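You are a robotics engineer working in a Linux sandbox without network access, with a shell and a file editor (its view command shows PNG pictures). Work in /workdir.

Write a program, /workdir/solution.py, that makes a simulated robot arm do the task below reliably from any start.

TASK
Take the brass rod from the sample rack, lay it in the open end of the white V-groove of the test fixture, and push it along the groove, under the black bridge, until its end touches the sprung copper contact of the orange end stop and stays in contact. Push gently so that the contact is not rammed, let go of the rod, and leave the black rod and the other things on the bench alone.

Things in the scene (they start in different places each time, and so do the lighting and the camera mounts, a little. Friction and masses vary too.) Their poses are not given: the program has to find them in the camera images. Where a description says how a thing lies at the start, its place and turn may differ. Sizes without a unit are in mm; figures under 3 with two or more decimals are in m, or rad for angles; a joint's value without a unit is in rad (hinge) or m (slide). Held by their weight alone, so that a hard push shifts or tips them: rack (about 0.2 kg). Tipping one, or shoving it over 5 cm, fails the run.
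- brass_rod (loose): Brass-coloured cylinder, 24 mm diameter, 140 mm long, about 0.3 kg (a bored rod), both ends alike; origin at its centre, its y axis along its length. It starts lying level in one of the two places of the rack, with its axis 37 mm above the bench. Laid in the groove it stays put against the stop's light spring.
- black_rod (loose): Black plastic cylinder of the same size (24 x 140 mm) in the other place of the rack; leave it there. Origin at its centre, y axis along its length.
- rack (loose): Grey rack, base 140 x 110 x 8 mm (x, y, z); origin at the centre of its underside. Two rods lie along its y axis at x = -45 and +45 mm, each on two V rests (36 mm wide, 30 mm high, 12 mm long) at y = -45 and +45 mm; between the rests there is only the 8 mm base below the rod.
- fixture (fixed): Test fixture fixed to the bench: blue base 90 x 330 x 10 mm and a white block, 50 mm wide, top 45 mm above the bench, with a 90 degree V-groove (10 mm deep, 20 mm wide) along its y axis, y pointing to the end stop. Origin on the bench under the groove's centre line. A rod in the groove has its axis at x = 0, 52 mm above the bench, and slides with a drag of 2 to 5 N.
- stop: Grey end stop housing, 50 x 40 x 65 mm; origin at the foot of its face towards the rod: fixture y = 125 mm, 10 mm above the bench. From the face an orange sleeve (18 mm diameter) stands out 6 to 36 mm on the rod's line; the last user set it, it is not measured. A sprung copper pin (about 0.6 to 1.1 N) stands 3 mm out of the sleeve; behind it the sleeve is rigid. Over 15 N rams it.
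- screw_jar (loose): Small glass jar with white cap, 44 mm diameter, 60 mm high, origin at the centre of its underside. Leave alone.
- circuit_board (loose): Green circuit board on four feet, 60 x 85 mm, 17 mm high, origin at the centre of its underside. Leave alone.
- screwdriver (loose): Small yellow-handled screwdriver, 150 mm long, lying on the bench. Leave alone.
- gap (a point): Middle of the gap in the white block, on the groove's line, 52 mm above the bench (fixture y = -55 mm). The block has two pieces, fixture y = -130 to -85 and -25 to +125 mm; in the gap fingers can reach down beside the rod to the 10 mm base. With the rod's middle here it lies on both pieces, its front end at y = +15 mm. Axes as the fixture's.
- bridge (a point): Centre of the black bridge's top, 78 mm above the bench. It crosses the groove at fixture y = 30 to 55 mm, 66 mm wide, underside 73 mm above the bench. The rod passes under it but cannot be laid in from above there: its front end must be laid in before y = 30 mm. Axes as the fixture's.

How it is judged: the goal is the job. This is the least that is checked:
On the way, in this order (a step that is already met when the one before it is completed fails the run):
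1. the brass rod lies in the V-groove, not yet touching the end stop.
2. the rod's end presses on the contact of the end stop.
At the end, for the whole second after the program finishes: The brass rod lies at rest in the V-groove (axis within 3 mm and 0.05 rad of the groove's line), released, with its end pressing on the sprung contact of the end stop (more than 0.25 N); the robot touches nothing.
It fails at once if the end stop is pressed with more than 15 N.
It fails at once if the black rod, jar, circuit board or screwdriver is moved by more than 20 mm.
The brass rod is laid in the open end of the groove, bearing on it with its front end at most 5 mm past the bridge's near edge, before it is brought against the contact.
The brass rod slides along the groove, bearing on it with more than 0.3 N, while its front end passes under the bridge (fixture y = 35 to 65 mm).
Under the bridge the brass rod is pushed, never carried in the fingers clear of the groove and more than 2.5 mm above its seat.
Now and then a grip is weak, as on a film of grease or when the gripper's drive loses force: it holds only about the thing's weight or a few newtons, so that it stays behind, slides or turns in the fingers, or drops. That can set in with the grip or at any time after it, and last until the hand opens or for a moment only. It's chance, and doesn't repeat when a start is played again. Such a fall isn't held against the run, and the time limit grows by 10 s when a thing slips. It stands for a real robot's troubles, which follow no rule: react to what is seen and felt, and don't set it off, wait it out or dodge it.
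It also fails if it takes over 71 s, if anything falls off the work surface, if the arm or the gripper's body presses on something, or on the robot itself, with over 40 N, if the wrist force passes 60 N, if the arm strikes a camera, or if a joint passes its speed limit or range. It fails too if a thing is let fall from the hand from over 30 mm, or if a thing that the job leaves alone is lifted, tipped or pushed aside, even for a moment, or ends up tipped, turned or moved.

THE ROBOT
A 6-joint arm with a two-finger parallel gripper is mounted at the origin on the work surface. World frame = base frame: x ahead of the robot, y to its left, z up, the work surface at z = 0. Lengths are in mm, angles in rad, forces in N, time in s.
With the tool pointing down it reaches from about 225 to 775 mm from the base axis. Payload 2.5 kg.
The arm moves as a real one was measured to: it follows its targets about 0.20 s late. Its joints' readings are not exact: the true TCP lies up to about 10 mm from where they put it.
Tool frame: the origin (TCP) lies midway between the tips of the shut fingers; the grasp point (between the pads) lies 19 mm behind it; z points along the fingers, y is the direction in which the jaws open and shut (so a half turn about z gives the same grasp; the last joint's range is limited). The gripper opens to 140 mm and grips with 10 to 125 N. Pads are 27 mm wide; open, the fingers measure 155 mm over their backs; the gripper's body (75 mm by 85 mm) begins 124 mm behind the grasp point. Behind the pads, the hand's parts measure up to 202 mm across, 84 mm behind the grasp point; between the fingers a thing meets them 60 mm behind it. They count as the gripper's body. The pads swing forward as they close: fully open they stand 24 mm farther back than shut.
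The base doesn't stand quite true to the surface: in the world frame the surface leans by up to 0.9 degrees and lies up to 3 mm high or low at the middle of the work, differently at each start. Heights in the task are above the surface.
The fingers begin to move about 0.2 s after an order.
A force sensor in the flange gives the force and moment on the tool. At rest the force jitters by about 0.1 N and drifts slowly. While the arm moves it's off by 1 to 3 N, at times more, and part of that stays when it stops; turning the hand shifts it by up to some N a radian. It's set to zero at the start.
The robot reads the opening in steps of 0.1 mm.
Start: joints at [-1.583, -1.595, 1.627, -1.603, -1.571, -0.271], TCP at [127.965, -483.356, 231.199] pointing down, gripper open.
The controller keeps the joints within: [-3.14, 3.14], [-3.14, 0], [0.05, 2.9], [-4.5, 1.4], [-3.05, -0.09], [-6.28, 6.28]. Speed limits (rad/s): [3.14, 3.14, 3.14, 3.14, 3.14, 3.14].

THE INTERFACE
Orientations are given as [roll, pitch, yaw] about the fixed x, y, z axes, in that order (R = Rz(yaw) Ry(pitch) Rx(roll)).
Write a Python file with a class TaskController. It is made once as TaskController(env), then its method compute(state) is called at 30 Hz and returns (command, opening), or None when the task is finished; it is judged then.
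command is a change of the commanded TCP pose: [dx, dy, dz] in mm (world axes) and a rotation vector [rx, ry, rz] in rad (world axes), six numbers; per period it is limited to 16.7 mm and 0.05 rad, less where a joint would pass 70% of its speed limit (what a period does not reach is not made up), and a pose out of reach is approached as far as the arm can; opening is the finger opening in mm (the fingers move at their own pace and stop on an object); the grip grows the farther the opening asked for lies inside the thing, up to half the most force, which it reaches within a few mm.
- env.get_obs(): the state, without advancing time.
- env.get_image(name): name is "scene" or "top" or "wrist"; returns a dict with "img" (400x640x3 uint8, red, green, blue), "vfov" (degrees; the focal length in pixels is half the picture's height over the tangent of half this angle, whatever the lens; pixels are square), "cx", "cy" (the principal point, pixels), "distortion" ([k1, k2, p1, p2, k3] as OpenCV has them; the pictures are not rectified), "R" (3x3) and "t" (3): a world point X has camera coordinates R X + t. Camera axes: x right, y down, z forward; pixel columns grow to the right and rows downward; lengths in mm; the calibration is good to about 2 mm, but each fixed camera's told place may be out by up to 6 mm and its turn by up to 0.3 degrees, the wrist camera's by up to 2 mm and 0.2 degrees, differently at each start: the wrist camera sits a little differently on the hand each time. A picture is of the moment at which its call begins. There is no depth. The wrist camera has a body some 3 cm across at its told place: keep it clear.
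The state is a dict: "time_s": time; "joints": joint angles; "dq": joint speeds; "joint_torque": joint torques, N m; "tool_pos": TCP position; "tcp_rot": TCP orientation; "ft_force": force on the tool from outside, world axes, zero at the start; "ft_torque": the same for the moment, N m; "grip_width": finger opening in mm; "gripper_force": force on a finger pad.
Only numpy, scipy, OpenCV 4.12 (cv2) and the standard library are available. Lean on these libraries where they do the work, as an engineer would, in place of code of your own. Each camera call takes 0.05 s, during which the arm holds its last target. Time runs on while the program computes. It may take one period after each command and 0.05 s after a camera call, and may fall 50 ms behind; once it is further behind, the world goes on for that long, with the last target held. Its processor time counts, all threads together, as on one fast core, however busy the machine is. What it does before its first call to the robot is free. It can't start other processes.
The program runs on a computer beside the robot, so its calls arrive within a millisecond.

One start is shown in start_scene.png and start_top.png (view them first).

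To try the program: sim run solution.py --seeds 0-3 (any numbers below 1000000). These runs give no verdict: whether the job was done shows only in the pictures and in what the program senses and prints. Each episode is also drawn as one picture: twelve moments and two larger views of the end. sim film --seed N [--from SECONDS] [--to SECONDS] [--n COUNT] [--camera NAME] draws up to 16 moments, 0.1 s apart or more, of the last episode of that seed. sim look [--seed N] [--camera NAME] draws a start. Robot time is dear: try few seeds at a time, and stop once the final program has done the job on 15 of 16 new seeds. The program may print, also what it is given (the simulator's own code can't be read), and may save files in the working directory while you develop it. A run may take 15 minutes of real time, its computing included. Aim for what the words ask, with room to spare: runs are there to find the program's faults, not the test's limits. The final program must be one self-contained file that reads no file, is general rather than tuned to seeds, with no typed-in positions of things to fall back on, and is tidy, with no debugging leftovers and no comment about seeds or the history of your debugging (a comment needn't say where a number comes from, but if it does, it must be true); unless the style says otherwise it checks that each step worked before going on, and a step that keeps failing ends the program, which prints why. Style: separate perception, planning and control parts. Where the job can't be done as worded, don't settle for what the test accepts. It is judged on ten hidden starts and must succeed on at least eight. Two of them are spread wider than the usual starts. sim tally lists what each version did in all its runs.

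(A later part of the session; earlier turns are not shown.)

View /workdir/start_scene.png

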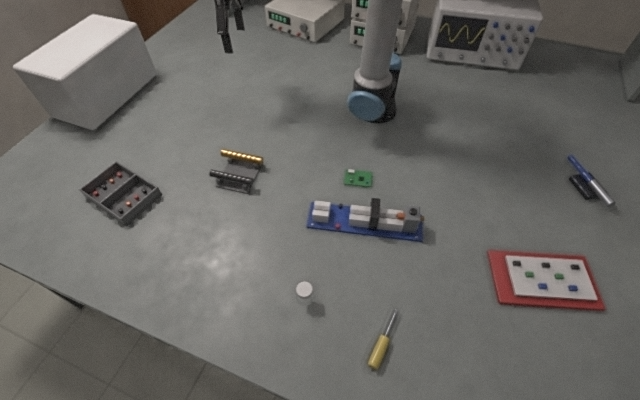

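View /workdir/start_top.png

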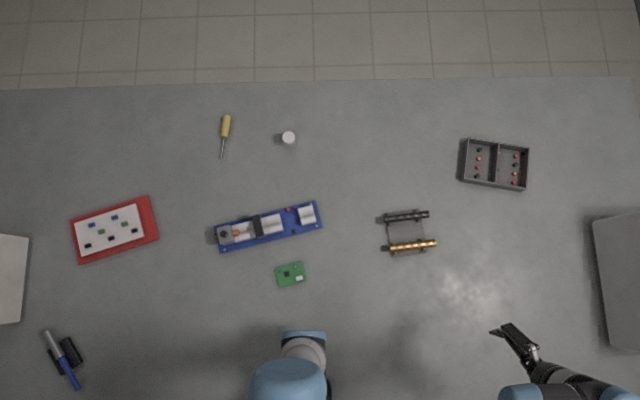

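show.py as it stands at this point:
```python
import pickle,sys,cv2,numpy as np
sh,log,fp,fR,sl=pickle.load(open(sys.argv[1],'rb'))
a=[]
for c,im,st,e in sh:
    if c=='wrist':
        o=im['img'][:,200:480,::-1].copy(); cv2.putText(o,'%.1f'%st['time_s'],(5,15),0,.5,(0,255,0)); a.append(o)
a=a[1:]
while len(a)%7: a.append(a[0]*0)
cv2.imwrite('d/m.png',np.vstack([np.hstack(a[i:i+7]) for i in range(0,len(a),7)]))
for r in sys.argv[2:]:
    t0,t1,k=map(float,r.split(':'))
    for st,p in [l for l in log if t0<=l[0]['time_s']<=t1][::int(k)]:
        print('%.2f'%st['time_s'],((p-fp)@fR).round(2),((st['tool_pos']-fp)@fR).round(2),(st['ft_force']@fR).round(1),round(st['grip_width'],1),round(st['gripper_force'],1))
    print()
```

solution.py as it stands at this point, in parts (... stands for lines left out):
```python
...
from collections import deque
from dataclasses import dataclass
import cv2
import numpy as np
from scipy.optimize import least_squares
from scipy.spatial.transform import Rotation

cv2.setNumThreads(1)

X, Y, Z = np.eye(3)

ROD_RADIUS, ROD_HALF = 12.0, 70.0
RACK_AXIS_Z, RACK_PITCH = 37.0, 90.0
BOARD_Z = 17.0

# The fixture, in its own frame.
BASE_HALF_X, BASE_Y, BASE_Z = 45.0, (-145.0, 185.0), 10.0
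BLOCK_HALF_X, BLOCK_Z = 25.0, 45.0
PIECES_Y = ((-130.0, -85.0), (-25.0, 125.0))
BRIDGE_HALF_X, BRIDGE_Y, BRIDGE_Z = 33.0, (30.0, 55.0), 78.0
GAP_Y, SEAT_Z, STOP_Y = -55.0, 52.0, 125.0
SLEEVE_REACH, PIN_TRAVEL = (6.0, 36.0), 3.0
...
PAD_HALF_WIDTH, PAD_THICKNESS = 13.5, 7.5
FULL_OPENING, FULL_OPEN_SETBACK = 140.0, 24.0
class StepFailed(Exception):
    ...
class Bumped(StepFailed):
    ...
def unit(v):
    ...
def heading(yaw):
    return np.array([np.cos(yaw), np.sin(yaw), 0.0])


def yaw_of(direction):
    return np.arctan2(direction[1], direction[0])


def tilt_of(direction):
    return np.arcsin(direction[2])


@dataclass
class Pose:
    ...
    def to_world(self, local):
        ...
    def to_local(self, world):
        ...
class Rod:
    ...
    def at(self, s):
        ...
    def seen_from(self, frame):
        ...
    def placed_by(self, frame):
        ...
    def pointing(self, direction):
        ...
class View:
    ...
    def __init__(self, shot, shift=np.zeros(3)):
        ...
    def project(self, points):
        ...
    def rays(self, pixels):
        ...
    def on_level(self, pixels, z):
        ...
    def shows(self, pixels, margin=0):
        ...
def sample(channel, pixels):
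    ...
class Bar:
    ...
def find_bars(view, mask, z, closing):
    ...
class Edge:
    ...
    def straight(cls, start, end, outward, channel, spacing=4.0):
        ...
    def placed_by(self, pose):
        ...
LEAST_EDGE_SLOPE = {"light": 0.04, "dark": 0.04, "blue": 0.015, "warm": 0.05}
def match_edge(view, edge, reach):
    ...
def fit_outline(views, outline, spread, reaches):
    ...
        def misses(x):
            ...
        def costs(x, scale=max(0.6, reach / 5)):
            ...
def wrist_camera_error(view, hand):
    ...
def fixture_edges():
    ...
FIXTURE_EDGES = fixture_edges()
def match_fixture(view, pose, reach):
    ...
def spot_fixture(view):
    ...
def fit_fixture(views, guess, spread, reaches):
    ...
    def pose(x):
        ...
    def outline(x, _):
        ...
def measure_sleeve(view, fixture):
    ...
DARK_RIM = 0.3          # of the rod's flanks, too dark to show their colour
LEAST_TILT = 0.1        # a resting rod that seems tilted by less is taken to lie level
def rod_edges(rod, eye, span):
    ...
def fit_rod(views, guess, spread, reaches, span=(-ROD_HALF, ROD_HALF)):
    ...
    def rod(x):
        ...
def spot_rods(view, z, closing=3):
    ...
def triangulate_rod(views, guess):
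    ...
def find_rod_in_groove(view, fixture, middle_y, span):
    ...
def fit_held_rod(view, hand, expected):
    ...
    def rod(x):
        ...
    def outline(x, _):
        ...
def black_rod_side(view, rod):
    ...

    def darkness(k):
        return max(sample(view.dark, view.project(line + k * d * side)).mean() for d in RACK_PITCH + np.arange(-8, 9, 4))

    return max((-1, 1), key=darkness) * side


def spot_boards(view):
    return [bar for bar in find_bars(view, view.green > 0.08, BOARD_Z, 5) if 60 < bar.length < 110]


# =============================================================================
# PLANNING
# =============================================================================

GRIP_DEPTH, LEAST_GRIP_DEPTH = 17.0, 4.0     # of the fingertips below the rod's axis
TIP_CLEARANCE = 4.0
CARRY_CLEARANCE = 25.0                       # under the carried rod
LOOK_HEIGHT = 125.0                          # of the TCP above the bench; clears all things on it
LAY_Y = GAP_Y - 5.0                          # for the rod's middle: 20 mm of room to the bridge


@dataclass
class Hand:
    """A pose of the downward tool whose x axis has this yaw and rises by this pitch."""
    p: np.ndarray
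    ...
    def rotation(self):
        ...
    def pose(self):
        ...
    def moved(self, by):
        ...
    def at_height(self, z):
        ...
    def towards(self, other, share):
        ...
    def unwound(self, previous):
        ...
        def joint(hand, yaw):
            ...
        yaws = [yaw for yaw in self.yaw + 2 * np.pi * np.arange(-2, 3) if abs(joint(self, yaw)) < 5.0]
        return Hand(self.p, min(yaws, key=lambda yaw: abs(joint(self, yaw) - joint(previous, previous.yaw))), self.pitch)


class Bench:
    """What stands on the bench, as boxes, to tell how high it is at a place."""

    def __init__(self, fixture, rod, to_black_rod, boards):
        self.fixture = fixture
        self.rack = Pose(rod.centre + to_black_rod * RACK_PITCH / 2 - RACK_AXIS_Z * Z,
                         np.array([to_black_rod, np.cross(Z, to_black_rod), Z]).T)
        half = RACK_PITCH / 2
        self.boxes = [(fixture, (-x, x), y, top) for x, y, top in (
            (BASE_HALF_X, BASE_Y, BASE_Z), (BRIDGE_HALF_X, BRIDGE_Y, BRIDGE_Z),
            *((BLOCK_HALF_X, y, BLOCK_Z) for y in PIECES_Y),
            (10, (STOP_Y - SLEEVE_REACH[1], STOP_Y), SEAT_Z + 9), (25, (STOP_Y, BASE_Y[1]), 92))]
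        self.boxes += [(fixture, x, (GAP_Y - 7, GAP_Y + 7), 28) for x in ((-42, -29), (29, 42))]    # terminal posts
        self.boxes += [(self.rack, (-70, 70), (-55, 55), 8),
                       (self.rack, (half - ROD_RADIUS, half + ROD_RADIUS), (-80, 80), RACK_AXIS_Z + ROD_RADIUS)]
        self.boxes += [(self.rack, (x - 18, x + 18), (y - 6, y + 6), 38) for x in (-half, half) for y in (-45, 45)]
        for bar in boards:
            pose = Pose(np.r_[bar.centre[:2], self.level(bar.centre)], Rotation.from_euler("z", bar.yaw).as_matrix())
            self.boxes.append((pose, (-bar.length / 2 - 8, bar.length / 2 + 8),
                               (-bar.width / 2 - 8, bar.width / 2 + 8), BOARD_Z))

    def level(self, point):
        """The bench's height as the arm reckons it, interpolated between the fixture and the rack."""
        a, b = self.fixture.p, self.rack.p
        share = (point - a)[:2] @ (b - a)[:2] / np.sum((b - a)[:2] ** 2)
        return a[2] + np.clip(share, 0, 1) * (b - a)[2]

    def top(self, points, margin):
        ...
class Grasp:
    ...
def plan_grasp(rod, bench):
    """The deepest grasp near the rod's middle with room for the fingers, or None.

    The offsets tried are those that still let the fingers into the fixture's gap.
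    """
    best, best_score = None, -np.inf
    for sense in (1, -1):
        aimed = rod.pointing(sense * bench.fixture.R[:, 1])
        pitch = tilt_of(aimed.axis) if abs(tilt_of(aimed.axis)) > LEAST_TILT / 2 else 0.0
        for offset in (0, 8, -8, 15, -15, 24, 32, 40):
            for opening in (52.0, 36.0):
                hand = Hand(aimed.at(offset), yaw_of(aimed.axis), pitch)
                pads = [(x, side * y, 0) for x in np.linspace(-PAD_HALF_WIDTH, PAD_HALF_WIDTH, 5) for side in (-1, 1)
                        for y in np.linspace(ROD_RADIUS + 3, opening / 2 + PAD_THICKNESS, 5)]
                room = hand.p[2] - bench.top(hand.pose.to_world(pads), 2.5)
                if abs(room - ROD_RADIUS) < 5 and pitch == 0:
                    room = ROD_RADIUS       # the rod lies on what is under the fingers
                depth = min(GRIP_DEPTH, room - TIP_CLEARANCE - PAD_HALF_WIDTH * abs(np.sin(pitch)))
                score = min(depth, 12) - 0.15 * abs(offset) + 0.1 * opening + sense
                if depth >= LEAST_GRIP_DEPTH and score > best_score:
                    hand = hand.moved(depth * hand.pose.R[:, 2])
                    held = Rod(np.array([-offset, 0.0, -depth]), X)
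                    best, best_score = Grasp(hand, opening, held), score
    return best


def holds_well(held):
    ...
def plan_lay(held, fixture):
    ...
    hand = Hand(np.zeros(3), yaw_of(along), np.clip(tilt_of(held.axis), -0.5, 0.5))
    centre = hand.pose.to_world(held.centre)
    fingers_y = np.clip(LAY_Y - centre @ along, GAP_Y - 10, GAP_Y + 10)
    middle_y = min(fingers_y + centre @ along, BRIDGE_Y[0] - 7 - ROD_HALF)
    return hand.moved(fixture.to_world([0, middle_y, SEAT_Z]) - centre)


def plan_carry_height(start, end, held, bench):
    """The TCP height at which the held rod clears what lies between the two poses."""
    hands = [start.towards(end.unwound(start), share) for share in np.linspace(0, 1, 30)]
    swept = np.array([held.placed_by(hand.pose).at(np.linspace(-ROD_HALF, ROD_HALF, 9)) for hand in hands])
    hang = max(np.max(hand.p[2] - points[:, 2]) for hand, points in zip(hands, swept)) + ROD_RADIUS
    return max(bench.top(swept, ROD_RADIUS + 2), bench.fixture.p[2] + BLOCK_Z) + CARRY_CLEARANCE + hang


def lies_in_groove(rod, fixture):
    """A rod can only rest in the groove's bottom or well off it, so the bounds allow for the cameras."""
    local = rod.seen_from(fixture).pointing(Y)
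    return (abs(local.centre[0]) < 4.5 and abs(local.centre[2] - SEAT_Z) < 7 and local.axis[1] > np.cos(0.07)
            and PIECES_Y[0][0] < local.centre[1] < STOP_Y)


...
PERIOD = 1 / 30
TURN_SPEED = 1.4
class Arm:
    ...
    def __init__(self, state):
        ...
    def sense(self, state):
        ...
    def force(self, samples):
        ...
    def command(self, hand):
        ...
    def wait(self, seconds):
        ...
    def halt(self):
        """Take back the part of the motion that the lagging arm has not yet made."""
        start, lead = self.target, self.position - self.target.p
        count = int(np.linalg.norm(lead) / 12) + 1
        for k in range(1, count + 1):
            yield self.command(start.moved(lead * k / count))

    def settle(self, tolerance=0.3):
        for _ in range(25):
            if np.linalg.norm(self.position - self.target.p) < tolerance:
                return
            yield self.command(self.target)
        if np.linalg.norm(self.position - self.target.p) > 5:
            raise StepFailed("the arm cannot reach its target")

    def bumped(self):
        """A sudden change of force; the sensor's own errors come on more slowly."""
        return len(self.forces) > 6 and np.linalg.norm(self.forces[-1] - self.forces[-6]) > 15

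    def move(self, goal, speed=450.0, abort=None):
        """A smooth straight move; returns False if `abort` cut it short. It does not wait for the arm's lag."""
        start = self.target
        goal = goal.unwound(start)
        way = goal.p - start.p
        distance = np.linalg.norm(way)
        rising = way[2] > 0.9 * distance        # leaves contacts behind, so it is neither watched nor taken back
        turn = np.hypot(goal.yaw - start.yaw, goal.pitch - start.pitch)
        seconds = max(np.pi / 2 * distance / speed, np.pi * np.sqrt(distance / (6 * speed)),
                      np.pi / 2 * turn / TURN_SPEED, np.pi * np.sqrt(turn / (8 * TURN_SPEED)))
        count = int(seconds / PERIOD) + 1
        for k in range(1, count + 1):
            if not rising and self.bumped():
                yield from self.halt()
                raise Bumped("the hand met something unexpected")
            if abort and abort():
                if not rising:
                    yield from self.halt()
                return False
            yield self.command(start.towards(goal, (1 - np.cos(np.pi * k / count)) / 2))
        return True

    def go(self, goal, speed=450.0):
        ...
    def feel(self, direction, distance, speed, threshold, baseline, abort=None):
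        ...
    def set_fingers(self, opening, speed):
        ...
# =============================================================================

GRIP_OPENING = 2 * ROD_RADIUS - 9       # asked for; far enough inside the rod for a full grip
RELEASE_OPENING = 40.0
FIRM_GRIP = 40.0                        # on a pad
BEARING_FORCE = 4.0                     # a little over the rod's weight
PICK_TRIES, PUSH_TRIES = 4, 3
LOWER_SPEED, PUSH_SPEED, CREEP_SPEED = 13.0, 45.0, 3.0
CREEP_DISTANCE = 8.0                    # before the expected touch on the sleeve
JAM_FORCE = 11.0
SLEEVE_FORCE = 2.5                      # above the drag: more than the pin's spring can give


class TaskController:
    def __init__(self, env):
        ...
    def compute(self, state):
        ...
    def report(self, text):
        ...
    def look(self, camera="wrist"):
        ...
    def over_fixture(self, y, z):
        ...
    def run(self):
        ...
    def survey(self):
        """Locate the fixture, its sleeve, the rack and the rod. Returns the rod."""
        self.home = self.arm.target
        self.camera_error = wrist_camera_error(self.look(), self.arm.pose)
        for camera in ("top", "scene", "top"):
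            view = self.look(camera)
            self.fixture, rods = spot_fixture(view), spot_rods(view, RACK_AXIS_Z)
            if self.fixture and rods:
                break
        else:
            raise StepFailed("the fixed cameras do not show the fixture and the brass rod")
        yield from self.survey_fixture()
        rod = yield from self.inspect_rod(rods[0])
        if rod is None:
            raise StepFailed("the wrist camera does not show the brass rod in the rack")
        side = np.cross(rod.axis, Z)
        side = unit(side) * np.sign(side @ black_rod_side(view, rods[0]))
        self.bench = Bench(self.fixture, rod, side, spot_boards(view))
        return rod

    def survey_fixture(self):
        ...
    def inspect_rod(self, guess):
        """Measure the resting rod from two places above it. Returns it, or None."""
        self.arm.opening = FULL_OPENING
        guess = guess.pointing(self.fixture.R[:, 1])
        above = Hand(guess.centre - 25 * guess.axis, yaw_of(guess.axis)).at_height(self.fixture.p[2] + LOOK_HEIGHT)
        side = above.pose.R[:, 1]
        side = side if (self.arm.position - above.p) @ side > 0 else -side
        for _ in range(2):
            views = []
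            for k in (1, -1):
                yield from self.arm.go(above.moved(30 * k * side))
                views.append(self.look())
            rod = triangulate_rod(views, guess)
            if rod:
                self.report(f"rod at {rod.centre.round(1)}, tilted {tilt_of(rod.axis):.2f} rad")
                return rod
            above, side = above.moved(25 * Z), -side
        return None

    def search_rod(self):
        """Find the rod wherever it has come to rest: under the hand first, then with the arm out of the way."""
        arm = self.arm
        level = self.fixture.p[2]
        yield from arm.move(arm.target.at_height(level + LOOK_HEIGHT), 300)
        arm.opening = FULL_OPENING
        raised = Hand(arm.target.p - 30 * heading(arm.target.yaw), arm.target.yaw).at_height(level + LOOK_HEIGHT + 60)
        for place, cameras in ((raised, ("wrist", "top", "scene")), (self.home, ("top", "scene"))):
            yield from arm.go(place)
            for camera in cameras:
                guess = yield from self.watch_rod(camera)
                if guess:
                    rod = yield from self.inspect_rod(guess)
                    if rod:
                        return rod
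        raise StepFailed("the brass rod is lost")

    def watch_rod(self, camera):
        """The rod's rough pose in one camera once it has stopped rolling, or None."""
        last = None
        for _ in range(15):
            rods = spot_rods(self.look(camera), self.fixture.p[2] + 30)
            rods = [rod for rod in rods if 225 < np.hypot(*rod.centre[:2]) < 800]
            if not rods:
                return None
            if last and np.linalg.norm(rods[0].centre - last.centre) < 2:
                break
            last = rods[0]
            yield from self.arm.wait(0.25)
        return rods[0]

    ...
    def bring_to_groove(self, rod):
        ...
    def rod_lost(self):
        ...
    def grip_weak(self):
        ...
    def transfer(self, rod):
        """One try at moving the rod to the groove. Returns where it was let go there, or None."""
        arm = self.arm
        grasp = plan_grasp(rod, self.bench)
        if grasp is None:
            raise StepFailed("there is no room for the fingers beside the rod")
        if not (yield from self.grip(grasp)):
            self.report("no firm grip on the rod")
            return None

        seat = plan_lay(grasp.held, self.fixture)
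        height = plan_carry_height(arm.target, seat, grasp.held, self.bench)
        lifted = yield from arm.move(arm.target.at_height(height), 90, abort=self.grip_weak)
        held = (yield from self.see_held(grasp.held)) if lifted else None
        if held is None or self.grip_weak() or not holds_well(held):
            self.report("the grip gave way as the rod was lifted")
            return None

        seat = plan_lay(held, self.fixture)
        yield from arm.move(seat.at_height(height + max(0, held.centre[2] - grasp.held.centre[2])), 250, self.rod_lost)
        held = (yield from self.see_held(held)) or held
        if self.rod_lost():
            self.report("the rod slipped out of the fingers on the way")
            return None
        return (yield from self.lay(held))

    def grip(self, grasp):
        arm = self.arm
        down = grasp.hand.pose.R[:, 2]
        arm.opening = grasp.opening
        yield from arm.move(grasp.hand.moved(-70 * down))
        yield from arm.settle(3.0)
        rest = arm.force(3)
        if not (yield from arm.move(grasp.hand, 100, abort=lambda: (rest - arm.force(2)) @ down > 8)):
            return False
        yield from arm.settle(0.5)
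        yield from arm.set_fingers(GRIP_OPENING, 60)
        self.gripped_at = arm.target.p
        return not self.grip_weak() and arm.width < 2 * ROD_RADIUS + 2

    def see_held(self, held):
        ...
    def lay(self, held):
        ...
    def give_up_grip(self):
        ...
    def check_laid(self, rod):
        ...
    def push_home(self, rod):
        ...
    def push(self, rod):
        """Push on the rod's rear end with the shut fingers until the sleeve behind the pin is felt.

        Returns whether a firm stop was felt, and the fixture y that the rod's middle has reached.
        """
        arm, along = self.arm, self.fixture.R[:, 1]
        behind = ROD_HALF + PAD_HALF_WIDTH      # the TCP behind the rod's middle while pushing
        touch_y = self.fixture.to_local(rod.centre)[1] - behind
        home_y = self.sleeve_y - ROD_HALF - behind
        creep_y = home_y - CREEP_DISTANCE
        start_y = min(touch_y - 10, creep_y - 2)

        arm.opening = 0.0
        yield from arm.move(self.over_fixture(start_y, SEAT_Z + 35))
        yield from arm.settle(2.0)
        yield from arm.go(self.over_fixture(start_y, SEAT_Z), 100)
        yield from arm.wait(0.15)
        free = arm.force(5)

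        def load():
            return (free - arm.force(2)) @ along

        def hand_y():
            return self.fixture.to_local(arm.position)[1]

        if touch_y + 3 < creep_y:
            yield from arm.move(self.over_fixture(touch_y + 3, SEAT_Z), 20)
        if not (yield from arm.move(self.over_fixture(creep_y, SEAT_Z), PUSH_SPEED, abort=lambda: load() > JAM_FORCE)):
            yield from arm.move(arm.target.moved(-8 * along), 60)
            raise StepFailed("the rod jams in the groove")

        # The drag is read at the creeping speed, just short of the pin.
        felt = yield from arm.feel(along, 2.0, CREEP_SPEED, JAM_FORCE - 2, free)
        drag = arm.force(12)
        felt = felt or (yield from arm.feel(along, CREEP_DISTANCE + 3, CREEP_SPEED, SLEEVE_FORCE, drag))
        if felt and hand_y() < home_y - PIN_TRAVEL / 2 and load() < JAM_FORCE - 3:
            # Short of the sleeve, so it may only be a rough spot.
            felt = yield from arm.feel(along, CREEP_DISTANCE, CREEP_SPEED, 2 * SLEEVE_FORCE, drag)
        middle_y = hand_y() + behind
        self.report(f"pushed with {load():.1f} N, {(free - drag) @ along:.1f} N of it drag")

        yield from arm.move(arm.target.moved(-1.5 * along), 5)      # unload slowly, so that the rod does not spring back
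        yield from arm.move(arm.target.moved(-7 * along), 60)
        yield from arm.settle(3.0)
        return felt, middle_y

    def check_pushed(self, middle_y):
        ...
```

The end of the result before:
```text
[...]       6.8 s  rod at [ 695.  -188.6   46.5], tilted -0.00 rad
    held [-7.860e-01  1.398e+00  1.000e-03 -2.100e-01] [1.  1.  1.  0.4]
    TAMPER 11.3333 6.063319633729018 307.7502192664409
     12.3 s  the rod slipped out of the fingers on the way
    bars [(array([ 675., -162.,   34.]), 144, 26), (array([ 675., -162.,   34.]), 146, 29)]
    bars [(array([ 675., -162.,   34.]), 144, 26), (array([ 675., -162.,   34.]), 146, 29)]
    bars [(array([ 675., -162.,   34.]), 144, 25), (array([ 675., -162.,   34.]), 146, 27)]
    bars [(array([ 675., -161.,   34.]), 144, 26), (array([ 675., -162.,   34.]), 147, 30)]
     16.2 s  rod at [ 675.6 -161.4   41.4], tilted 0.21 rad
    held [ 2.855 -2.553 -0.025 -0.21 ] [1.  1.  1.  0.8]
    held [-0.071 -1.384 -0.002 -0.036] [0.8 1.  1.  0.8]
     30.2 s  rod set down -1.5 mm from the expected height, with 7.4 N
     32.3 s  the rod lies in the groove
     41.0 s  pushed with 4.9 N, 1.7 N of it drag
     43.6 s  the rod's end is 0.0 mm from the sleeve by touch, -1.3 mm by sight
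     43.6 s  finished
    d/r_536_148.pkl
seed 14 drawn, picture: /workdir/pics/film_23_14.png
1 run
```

```bash
cd /workdir; sim film --seed 13 --from 11.7 --to 15.5 --n 16 --camera scene; python3 show.py d/r_536_148.pkl
```

View /workdir/pics/film_22_13.png

View /workdir/d/m.png

```text
picture: /workdir/pics/part_1_13.png
```

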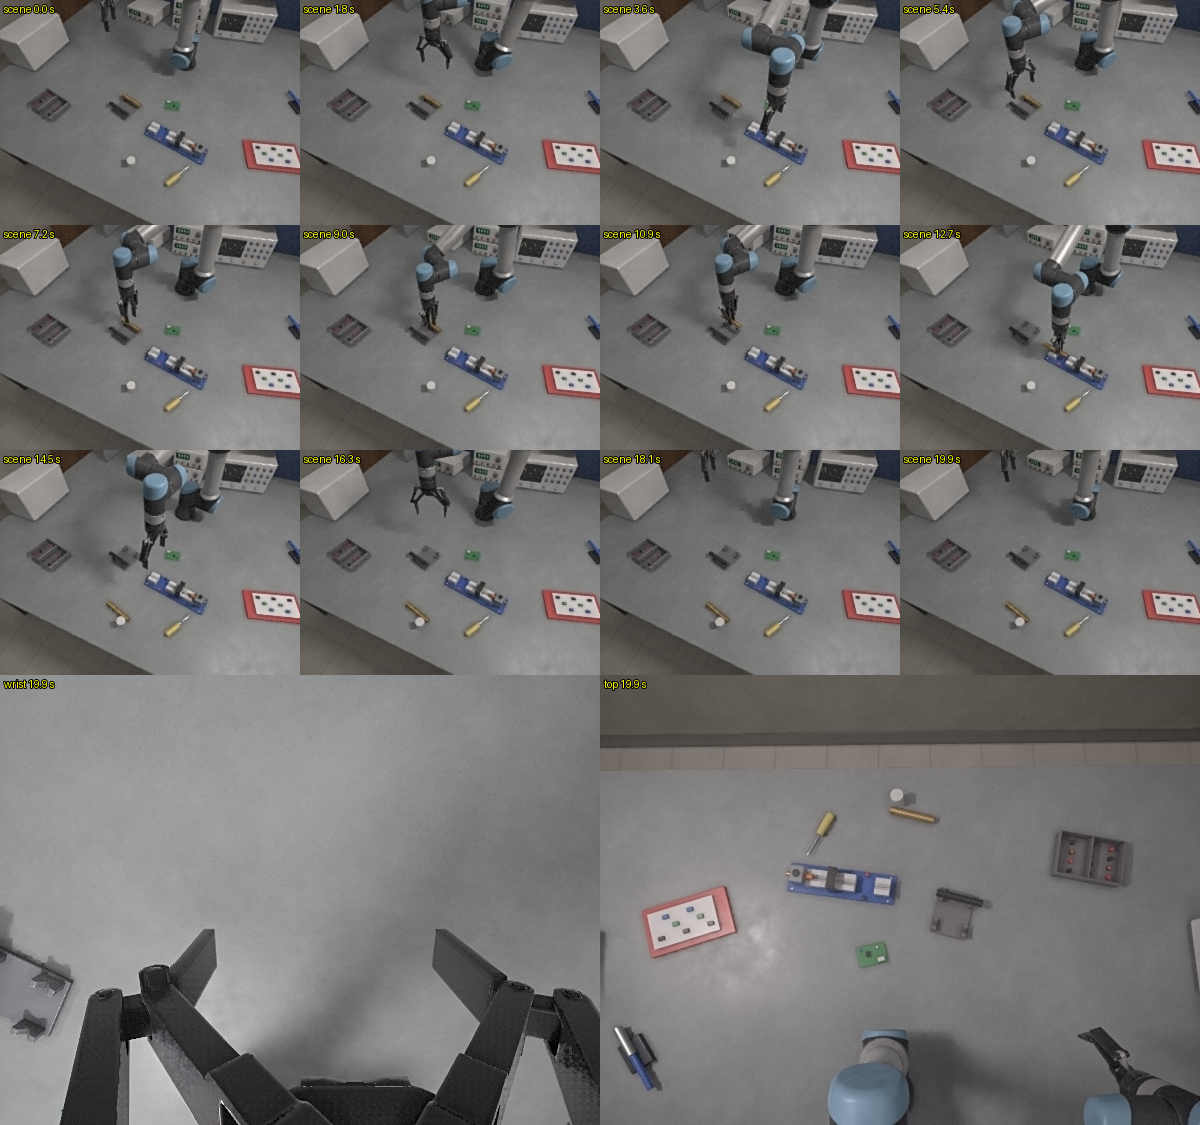

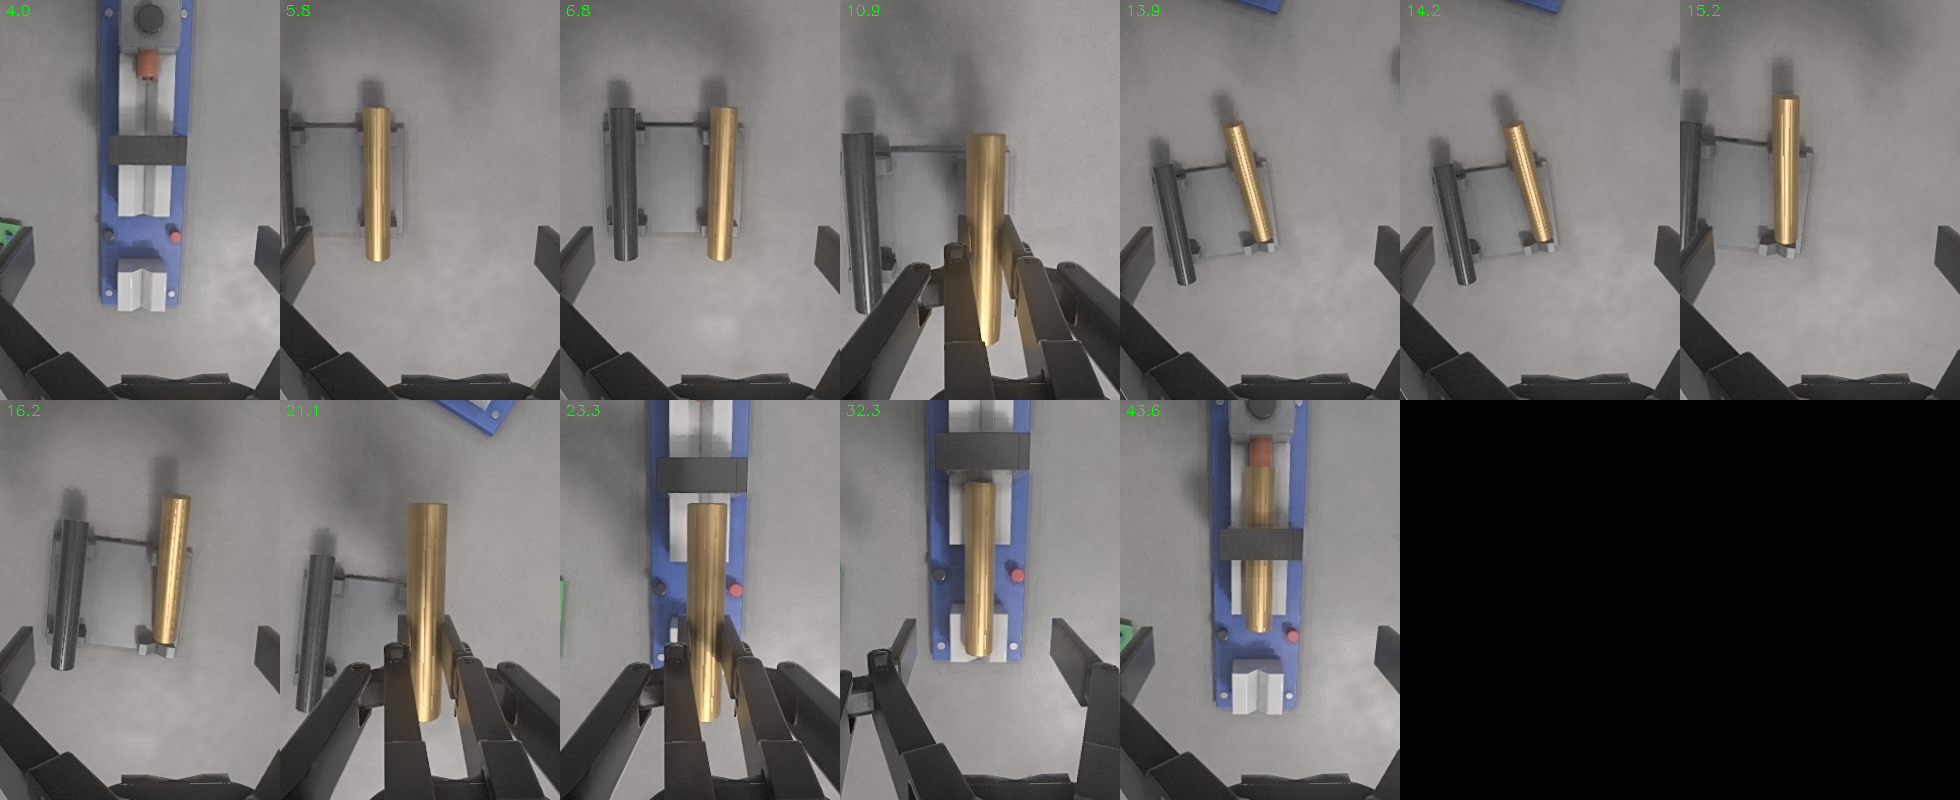

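```bash
cd /workdir; python3 - <<'E'
s=open('solution.py').read()
def rep(a,b):
    global s
    assert s.count(a)==1,(a,s.count(a))
    s=s.replace(a,b)
def between(a,b,new):
    global s
    i=s.index(a); j=s.index(b,i); s=s[:i]+new+s[j:]
rep("BOARD_Z = 17.0\n","")
between("def spot_boards","# ====",'''# --- the things to leave alone ---

def spot_clutter(view):
    """The circuit board, the jar's cap and the screwdriver's handle, as bars lying at the height of their tops."""
    standing_out = cv2.morphologyEx(view.light, cv2.MORPH_TOPHAT, np.ones((25, 25), np.uint8))
    kinds = ((view.green > 0.08, 17, (60, 110), (40, 85)),
             (standing_out > 0.25, 60, (32, 58), (32, 58)),
             (view.brass > 0.08, 25, (55, 105), (12, 42)))
    return [bar for mask, top, length, width in kinds for bar in find_bars(view, mask, top, 3)
            if length[0] < bar.length < length[1] and width[0] < bar.width < width[1]]


''')
rep("def __init__(self, fixture, rod, to_black_rod, boards):","def __init__(self, fixture, rod, to_black_rod, clutter):")
between("        for bar in boards:","    def level(",'''        for bar in clutter:
            x, y, _ = fixture.to_local(bar.centre)
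            if abs(x) > BASE_HALF_X or not BASE_Y[0] < y < BASE_Y[1]:
                pose = Pose(np.r_[bar.centre[:2], self.level(bar.centre)], Rotation.from_euler("z", bar.yaw).as_matrix())
                x, y = bar.length / 2 + 6, bar.width / 2 + 6
                self.boxes.append((pose, (-x, x), (-y, y), bar.centre[2]))

''')
rep("""        self.bench = Bench(self.fixture, rod, side, spot_boards(view))
""","""        clutter = spot_clutter(view)
        for bar in clutter:
            bar.centre[:2] += (rod.centre - rods[0].centre)[:2]     # the fixed camera's error, as found at the rod
        self.bench = Bench(self.fixture, rod, side, clutter)
""")
rep("""                pads = [(x, side * y, 0) for x in np.linspace(-PAD_HALF_WIDTH, PAD_HALF_WIDTH, 5) for side in (-1, 1)
                        for y in np.linspace(ROD_RADIUS + 3, opening / 2 + PAD_THICKNESS, 5)]
""","""                pads = [(x, side * y, z) for x in np.linspace(-PAD_HALF_WIDTH, PAD_HALF_WIDTH, 5) for side in (-1, 1)
                        for y in np.linspace(ROD_RADIUS + 3, opening / 2 + PAD_THICKNESS, 5) for z in (0, GRIP_DEPTH)]
""")
rep("CARRY_CLEARANCE = 25.0 ","CARRY_CLEARANCE = 22.0 ")
rep("LAY_Y = GAP_Y","REACH = (225.0, 860.0)                       # from the base axis, close above the bench\nLAY_Y = GAP_Y")
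between("def plan_carry_height","def lies_in_groove",'''def plan_carry(start, held, bench):
    """The level route from `start` to above the seat, its first pose straight above `start`.

    The rod is lined up behind the fixture and comes in along the groove, clear of the bridge.
    """
    seat = plan_lay(held, bench.fixture)
    behind = seat.moved((PIECES_Y[0][0] - 10 - ROD_HALF - LAY_Y) * bench.fixture.R[:, 1])
    route = [start, behind, seat] if REACH[0] + 50 < reach_of(behind.p) < REACH[1] - 50 else [start, seat]
    hands = [a.towards(b.unwound(a), share) for a, b in zip(route, route[1:]) for share in np.linspace(0, 1, 25)]
    swept = np.array([held.placed_by(hand.pose).at(np.linspace(-ROD_HALF, ROD_HALF, 9)) for hand in hands])
    hang = max(np.max(hand.p[2] - points[:, 2]) for hand, points in zip(hands, swept)) + ROD_RADIUS
    height = max(bench.top(swept, ROD_RADIUS + 2), bench.fixture.p[2] + BLOCK_Z) + CARRY_CLEARANCE + hang
    return [hand.at_height(height) for hand in route]


def within_reach(hand):
    """A pose for looking, drawn in towards the base if need be; the raised hand reaches less far."""
    limit = REACH[1] - 0.3 * hand.p[2]
    return hand.moved(-max(0.0, reach_of(hand.p) - limit) * heading(yaw_of(hand.p)))


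''')
rep("def tilt_of(","def reach_of(point):\n    return np.hypot(point[0], point[1])\n\n\ndef tilt_of(")
rep("225 < np.hypot(*rod.centre[:2]) < 800","REACH[0] < reach_of(rod.centre) < REACH[1]")
rep("self.arm.go(above.moved(30 * k * side))","self.arm.go(within_reach(above.moved(30 * side * np.sign(side @ above.p))).moved(\n                    30 * (k - np.sign(side @ above.p)) * side))")
between("        side = above.pose.R[:, 1]\n","            rod = triangulate_rod",'''        inward = above.pose.R[:, 1] * -np.sign(above.pose.R[:, 1] @ above.p)
        for rise in (0, 25):
            outer = within_reach(above.moved(rise * Z - 30 * inward))
            views = []
            for place in sorted((outer, outer.moved(60 * inward)), key=lambda h: np.linalg.norm(h.p - self.arm.position)):
                yield from self.arm.go(place)
                views.append(self.look())
''')
rep("            above, side = above.moved(25 * Z), -side\n","")
rep("((raised, (","((within_reach(raised), (")
between("        seat = plan_lay(grasp.held","        if self.rod_lost():\n            self.report(\"the rod slipped out",'''        lifted = yield from arm.move(plan_carry(arm.target, grasp.held, self.bench)[0], 90, self.grip_weak)
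        held = (yield from self.see_held(grasp.held)) if lifted else None
        if held is None or self.grip_weak() or not holds_well(held):
            self.report("the grip gave way as the rod was lifted")
            return None

        for place in plan_carry(arm.target, held, self.bench):
            if not (yield from arm.move(place, CARRY_SPEED, self.rod_lost)):
                break
        held = (yield from self.see_held(held)) or held
''')
rep("LOWER_SPEED, PUSH_SPEED, CREEP_SPEED = 13.0,","CARRY_SPEED, LOWER_SPEED, PUSH_SPEED, CREEP_SPEED = 220.0, 13.0,")
between("    def settle(","    def bumped",'''    def settle(self, tolerance):
        """Wait for the arm to catch up with its target; returns whether it did."""
        for _ in range(25):
            if np.linalg.norm(self.position - self.target.p) < tolerance:
                return True
            yield self.command(self.target)
        return False

''')
between("    def go(","    def feel(",'''    def go(self, goal, speed=450.0, tolerance=0.3):
        """Move to a pose in free space and wait until the arm is there."""
        for _ in range(3):
            yield from self.move(goal, speed)
            if (yield from self.settle(tolerance)):
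                return
            # The robot has dropped a part of the motion, so go on from where it stands.
            self.target, self.commanded = Hand(self.position, self.target.yaw, self.target.pitch), self.pose.R
            speed /= 2
        raise StepFailed("the arm cannot reach its target")

''')
rep("        rising = way[2]","        if max(reach_of(start.p), reach_of(goal.p)) > 760:      # the stretched elbow turns fast\n            speed = min(speed, 200.0)\n        rising = way[2]")
rep("""        yield from arm.move(grasp.hand.moved(-70 * down))
        yield from arm.settle(3.0)
""","""        yield from arm.go(grasp.hand.moved(-70 * down), tolerance=2.0)
""")
rep("""        yield from arm.move(self.over_fixture(start_y, SEAT_Z + 35))
        yield from arm.settle(2.0)
""","""        yield from arm.go(self.over_fixture(start_y, SEAT_Z + 35), tolerance=2.0)
""")
rep('''        arm.opening = 0.0
''','''        arm.opening = 0.0
        yield from arm.move(self.over_fixture(start_y, max(SEAT_Z + 35, self.fixture.to_local(arm.target.p)[2] - 20)))
''')
open('solution.py','w').write(s)
E
for s in $(seq 17 70); do sim look --seed $s --camera top >/dev/null; done
cat > off5.py <<'E'
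import pickle
DEBUG=False
exec(open('solution.py').read())
cal=pickle.load(open('d/p.pkl','rb'))[1]['top']; T=[]
for i in range(1,71):
    im=cv2.imread(f'pics/look_{i}.png'); v=View(dict(cal,img=im[...,::-1].copy()))
    f=spot_fixture(v); r=spot_rods(v,37); c=spot_clutter(v)
    if f is None or not r: print(i,'MISS',f,r); continue
    P=lambda x:tuple(v.project(x)[0].astype(int).tolist())
    cv2.arrowedLine(im,P(f.to_world([0,-130,45])),P(f.to_world([0,125,45])),(0,255,0),1)
    cv2.arrowedLine(im,P(r[0].centre),P(r[0].centre+90*black_rod_side(v,r[0])),(0,0,255),1)
    for b in c: cv2.circle(im,P(b.centre),10,(255,0,255),1)
    if i>16: T.append(im[90:310,140:480])
    print(i,f.p[:2].round(),round(np.degrees(yaw_of(f.R[:,1]))),r[0].centre[:2].round(),len(r),[b.centre[2].item() for b in c])
cv2.imwrite('d/m.png',np.vstack([np.hstack(T[i:i+6]) for i in range(0,len(T)//6*6,6)]))
E
python3 off5.py
```

View /workdir/d/m.png

```text
1 [573. 224.] 106 [ 393. -269.] 2 [17.0, 60.0, 60.0, 60.0, 25.0]
2 [576.  59.] 74 [ 590. -218.] 2 [17.0, 60.0, 60.0, 60.0, 25.0]
3 [487. 129.] 91 [ 521. -253.] 2 [17.0, 60.0, 60.0, 25.0]
4 [543. 181.] 69 [ 515. -190.] 2 [17.0, 60.0, 60.0, 25.0]
5 [506.  78.] 83 [ 364. -256.] 2 [17.0, 60.0, 60.0, 25.0]
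6 [540.  95.] 85 [ 565. -290.] 2 [17.0, 60.0, 60.0, 60.0, 25.0]
7 [607.  31.] 78 [ 499. -409.] 2 [17.0, 60.0, 60.0, 25.0]
8 [453. 115.] 98 [ 528. -382.] 2 [17.0, 60.0, 60.0, 25.0]
9 [597. 144.] 100 [ 596. -185.] 2 [17.0, 60.0, 60.0, 60.0, 25.0]
10 [546.  51.] 76 [ 536. -378.] 2 [17.0, 60.0, 60.0, 60.0, 25.0]
11 [511.  -7.] 74 [ 420. -359.] 2 [17.0, 60.0, 60.0, 25.0]
12 [457. 199.] 78 [ 603. -248.] 2 [17.0, 60.0, 60.0, 25.0]
13 [621. 106.] 82 [ 491. -189.] 3 [17.0, 60.0, 25.0]
14 [560. 149.] 100 [ 715. -186.] 2 [17.0, 60.0, 60.0, 60.0, 25.0]
15 [507.  -7.] 73 [ 556. -413.] 2 [17.0, 60.0, 60.0, 25.0]
16 [458. 179.] 86 [ 635. -261.] 2 [17.0, 60.0, 25.0]
17 [531.  78.] 84 [ 606. -270.] 2 [17.0, 60.0, 60.0, 60.0, 60.0, 25.0]
18 [482.  20.] 74 [ 509. -281.] 2 [17.0, 60.0, 60.0, 25.0]
19 [548. 177.] 75 [ 472. -331.] 2 [17.0, 60.0, 60.0, 25.0]
20 [600. 151.] 91 [ 474. -365.] 2 [17.0, 60.0, 60.0, 25.0]
21 [531.  47.] 76 [ 638. -240.] 2 [17.0, 60.0, 60.0, 25.0]
22 [632. 107.] 96 [ 476. -380.] 2 [17.0, 60.0, 60.0, 25.0]
23 [588. 156.] 75 [ 592. -354.] 2 [17.0, 60.0, 60.0, 25.0]
24 [505. 120.] 88 [ 603. -342.] 2 [17.0, 60.0, 60.0, 60.0, 25.0]
25 [570.  26.] 87 [ 621. -235.] 2 [17.0, 60.0, 60.0, 60.0, 25.0]
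26 [608. 148.] 96 [ 491. -374.] 2 [17.0, 60.0, 60.0, 60.0, 25.0]
27 [475. 181.] 82 [ 516. -156.] 2 [17.0, 60.0, 25.0]
28 [557. 205.] 73 [ 349. -332.] 2 [17.0, 60.0, 60.0, 25.0]
29 [539. 183.] 83 [ 578. -288.] 2 [17.0, 60.0, 60.0, 25.0]
30 [483.  29.] 94 [ 569. -282.] 2 [17.0, 60.0, 60.0, 60.0, 60.0, 25.0, 25.0]
31 [588.  95.] 96 [ 596. -259.] 2 [17.0, 60.0, 60.0, 25.0]
32 [591. 111.] 84 [ 644. -346.] 2 [17.0, 25.0]
33 [587. 136.] 80 [ 591. -360.] 2 [17.0, 60.0, 60.0, 25.0]
34 [477.  93.] 94 [ 465. -246.] 2 [17.0, 60.0, 60.0, 60.0, 60.0, 25.0]
35 [443. 123.] 106 [ 377. -267.] 2 [17.0, 60.0, 60.0, 25.0]
36 [643.  61.] 86 [ 479. -142.] 2 [17.0, 60.0, 60.0, 25.0, 25.0]
37 [513.  98.] 98 [ 465. -400.] 2 [17.0, 60.0, 60.0, 60.0, 60.0, 60.0, 25.0]
38 [589. 151.] 93 [ 455. -352.] 2 [17.0, 60.0, 60.0, 25.0]
39 [446. 113.] 84 [ 560. -324.] 2 [17.0, 60.0, 25.0]
40 [496.  31.] 75 [ 592. -334.] 2 [17.0, 60.0, 60.0, 60.0, 25.0]
41 [495. 132.] 101 [ 454. -244.] 2 [17.0, 60.0, 25.0]
42 [578.  27.] 94 [ 586. -291.] 2 [17.0, 60.0, 60.0, 25.0]
43 [547. -41.] 101 [ 591. -370.] 2 [17.0, 60.0, 60.0, 25.0]
44 [453. 180.] 107 [ 539. -261.] 2 [17.0, 60.0, 60.0, 25.0]
45 [534. -30.] 100 [ 556. -296.] 2 [17.0, 60.0, 60.0, 60.0, 60.0, 25.0, 25.0]
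46 [545. -22.] 95 [ 638. -257.] 2 [17.0, 60.0, 60.0, 60.0, 25.0]
47 [566. 140.] 78 [ 582. -298.] 2 [17.0, 60.0, 25.0]
48 [652. 178.] 94 [ 496. -297.] 2 [17.0, 60.0, 25.0]
49 [552. 114.] 95 [ 652. -290.] 3 [17.0, 60.0, 60.0, 25.0]
50 [620.  15.] 106 [ 390. -262.] 2 [17.0, 60.0, 60.0, 25.0]
51 [656. -38.] 79 [ 469. -296.] 2 [17.0, 60.0, 25.0]
52 [594. 123.] 73 [ 454. -220.] 2 [17.0, 60.0, 60.0, 25.0]
53 [599.  20.] 106 [ 596. -280.] 2 [17.0, 60.0, 60.0, 60.0, 25.0]
54 [457.  -5.] 93 [ 586. -395.] 2 [17.0, 60.0, 60.0, 60.0, 25.0]
55 [551. 142.] 80 [ 587. -290.] 2 [17.0, 60.0, 60.0, 25.0, 25.0]
56 [477.  75.] 99 [ 496. -297.] 2 [17.0, 60.0, 25.0, 25.0]
57 [496. 106.] 85 [ 564. -229.] 3 [17.0, 60.0, 60.0, 25.0]
58 [451. 117.] 70 [ 445. -377.] 2 [17.0, 60.0, 25.0]
59 [487.  87.] 84 [ 657. -248.] 2 [17.0, 60.0, 60.0, 25.0]
60 [495.  98.] 105 [ 430. -342.] 2 [17.0, 60.0, 60.0, 60.0, 25.0]
61 [443. 126.] 96 [ 519. -227.] 2 [17.0, 60.0, 60.0, 25.0]
62 [609. 143.] 83 [ 502. -351.] 2 [17.0, 60.0, 25.0]
63 [601. 133.] 90 [ 480. -249.] 2 [17.0, 60.0, 60.0, 25.0]
64 [568. 151.] 85 [ 506. -298.] 2 [17.0, 60.0, 60.0, 25.0]
65 [530. 176.] 79 [ 415. -189.] 2 [17.0, 60.0, 25.0]
66 [624.  83.] 93 [ 617. -218.] 2 [17.0, 60.0, 60.0, 25.0]
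67 [584. 130.] 82 [ 468. -296.] 2 [17.0, 60.0, 60.0, 25.0]
68 [490. 110.] 88 [ 672. -212.] 2 [17.0, 60.0, 60.0, 25.0]
69 [582.  80.] 97 [ 602. -281.] 2 [17.0, 60.0, 60.0, 25.0]
70 [468. 226.] 105 [ 504. -314.] 2 [17.0, 60.0, 60.0, 25.0]
```

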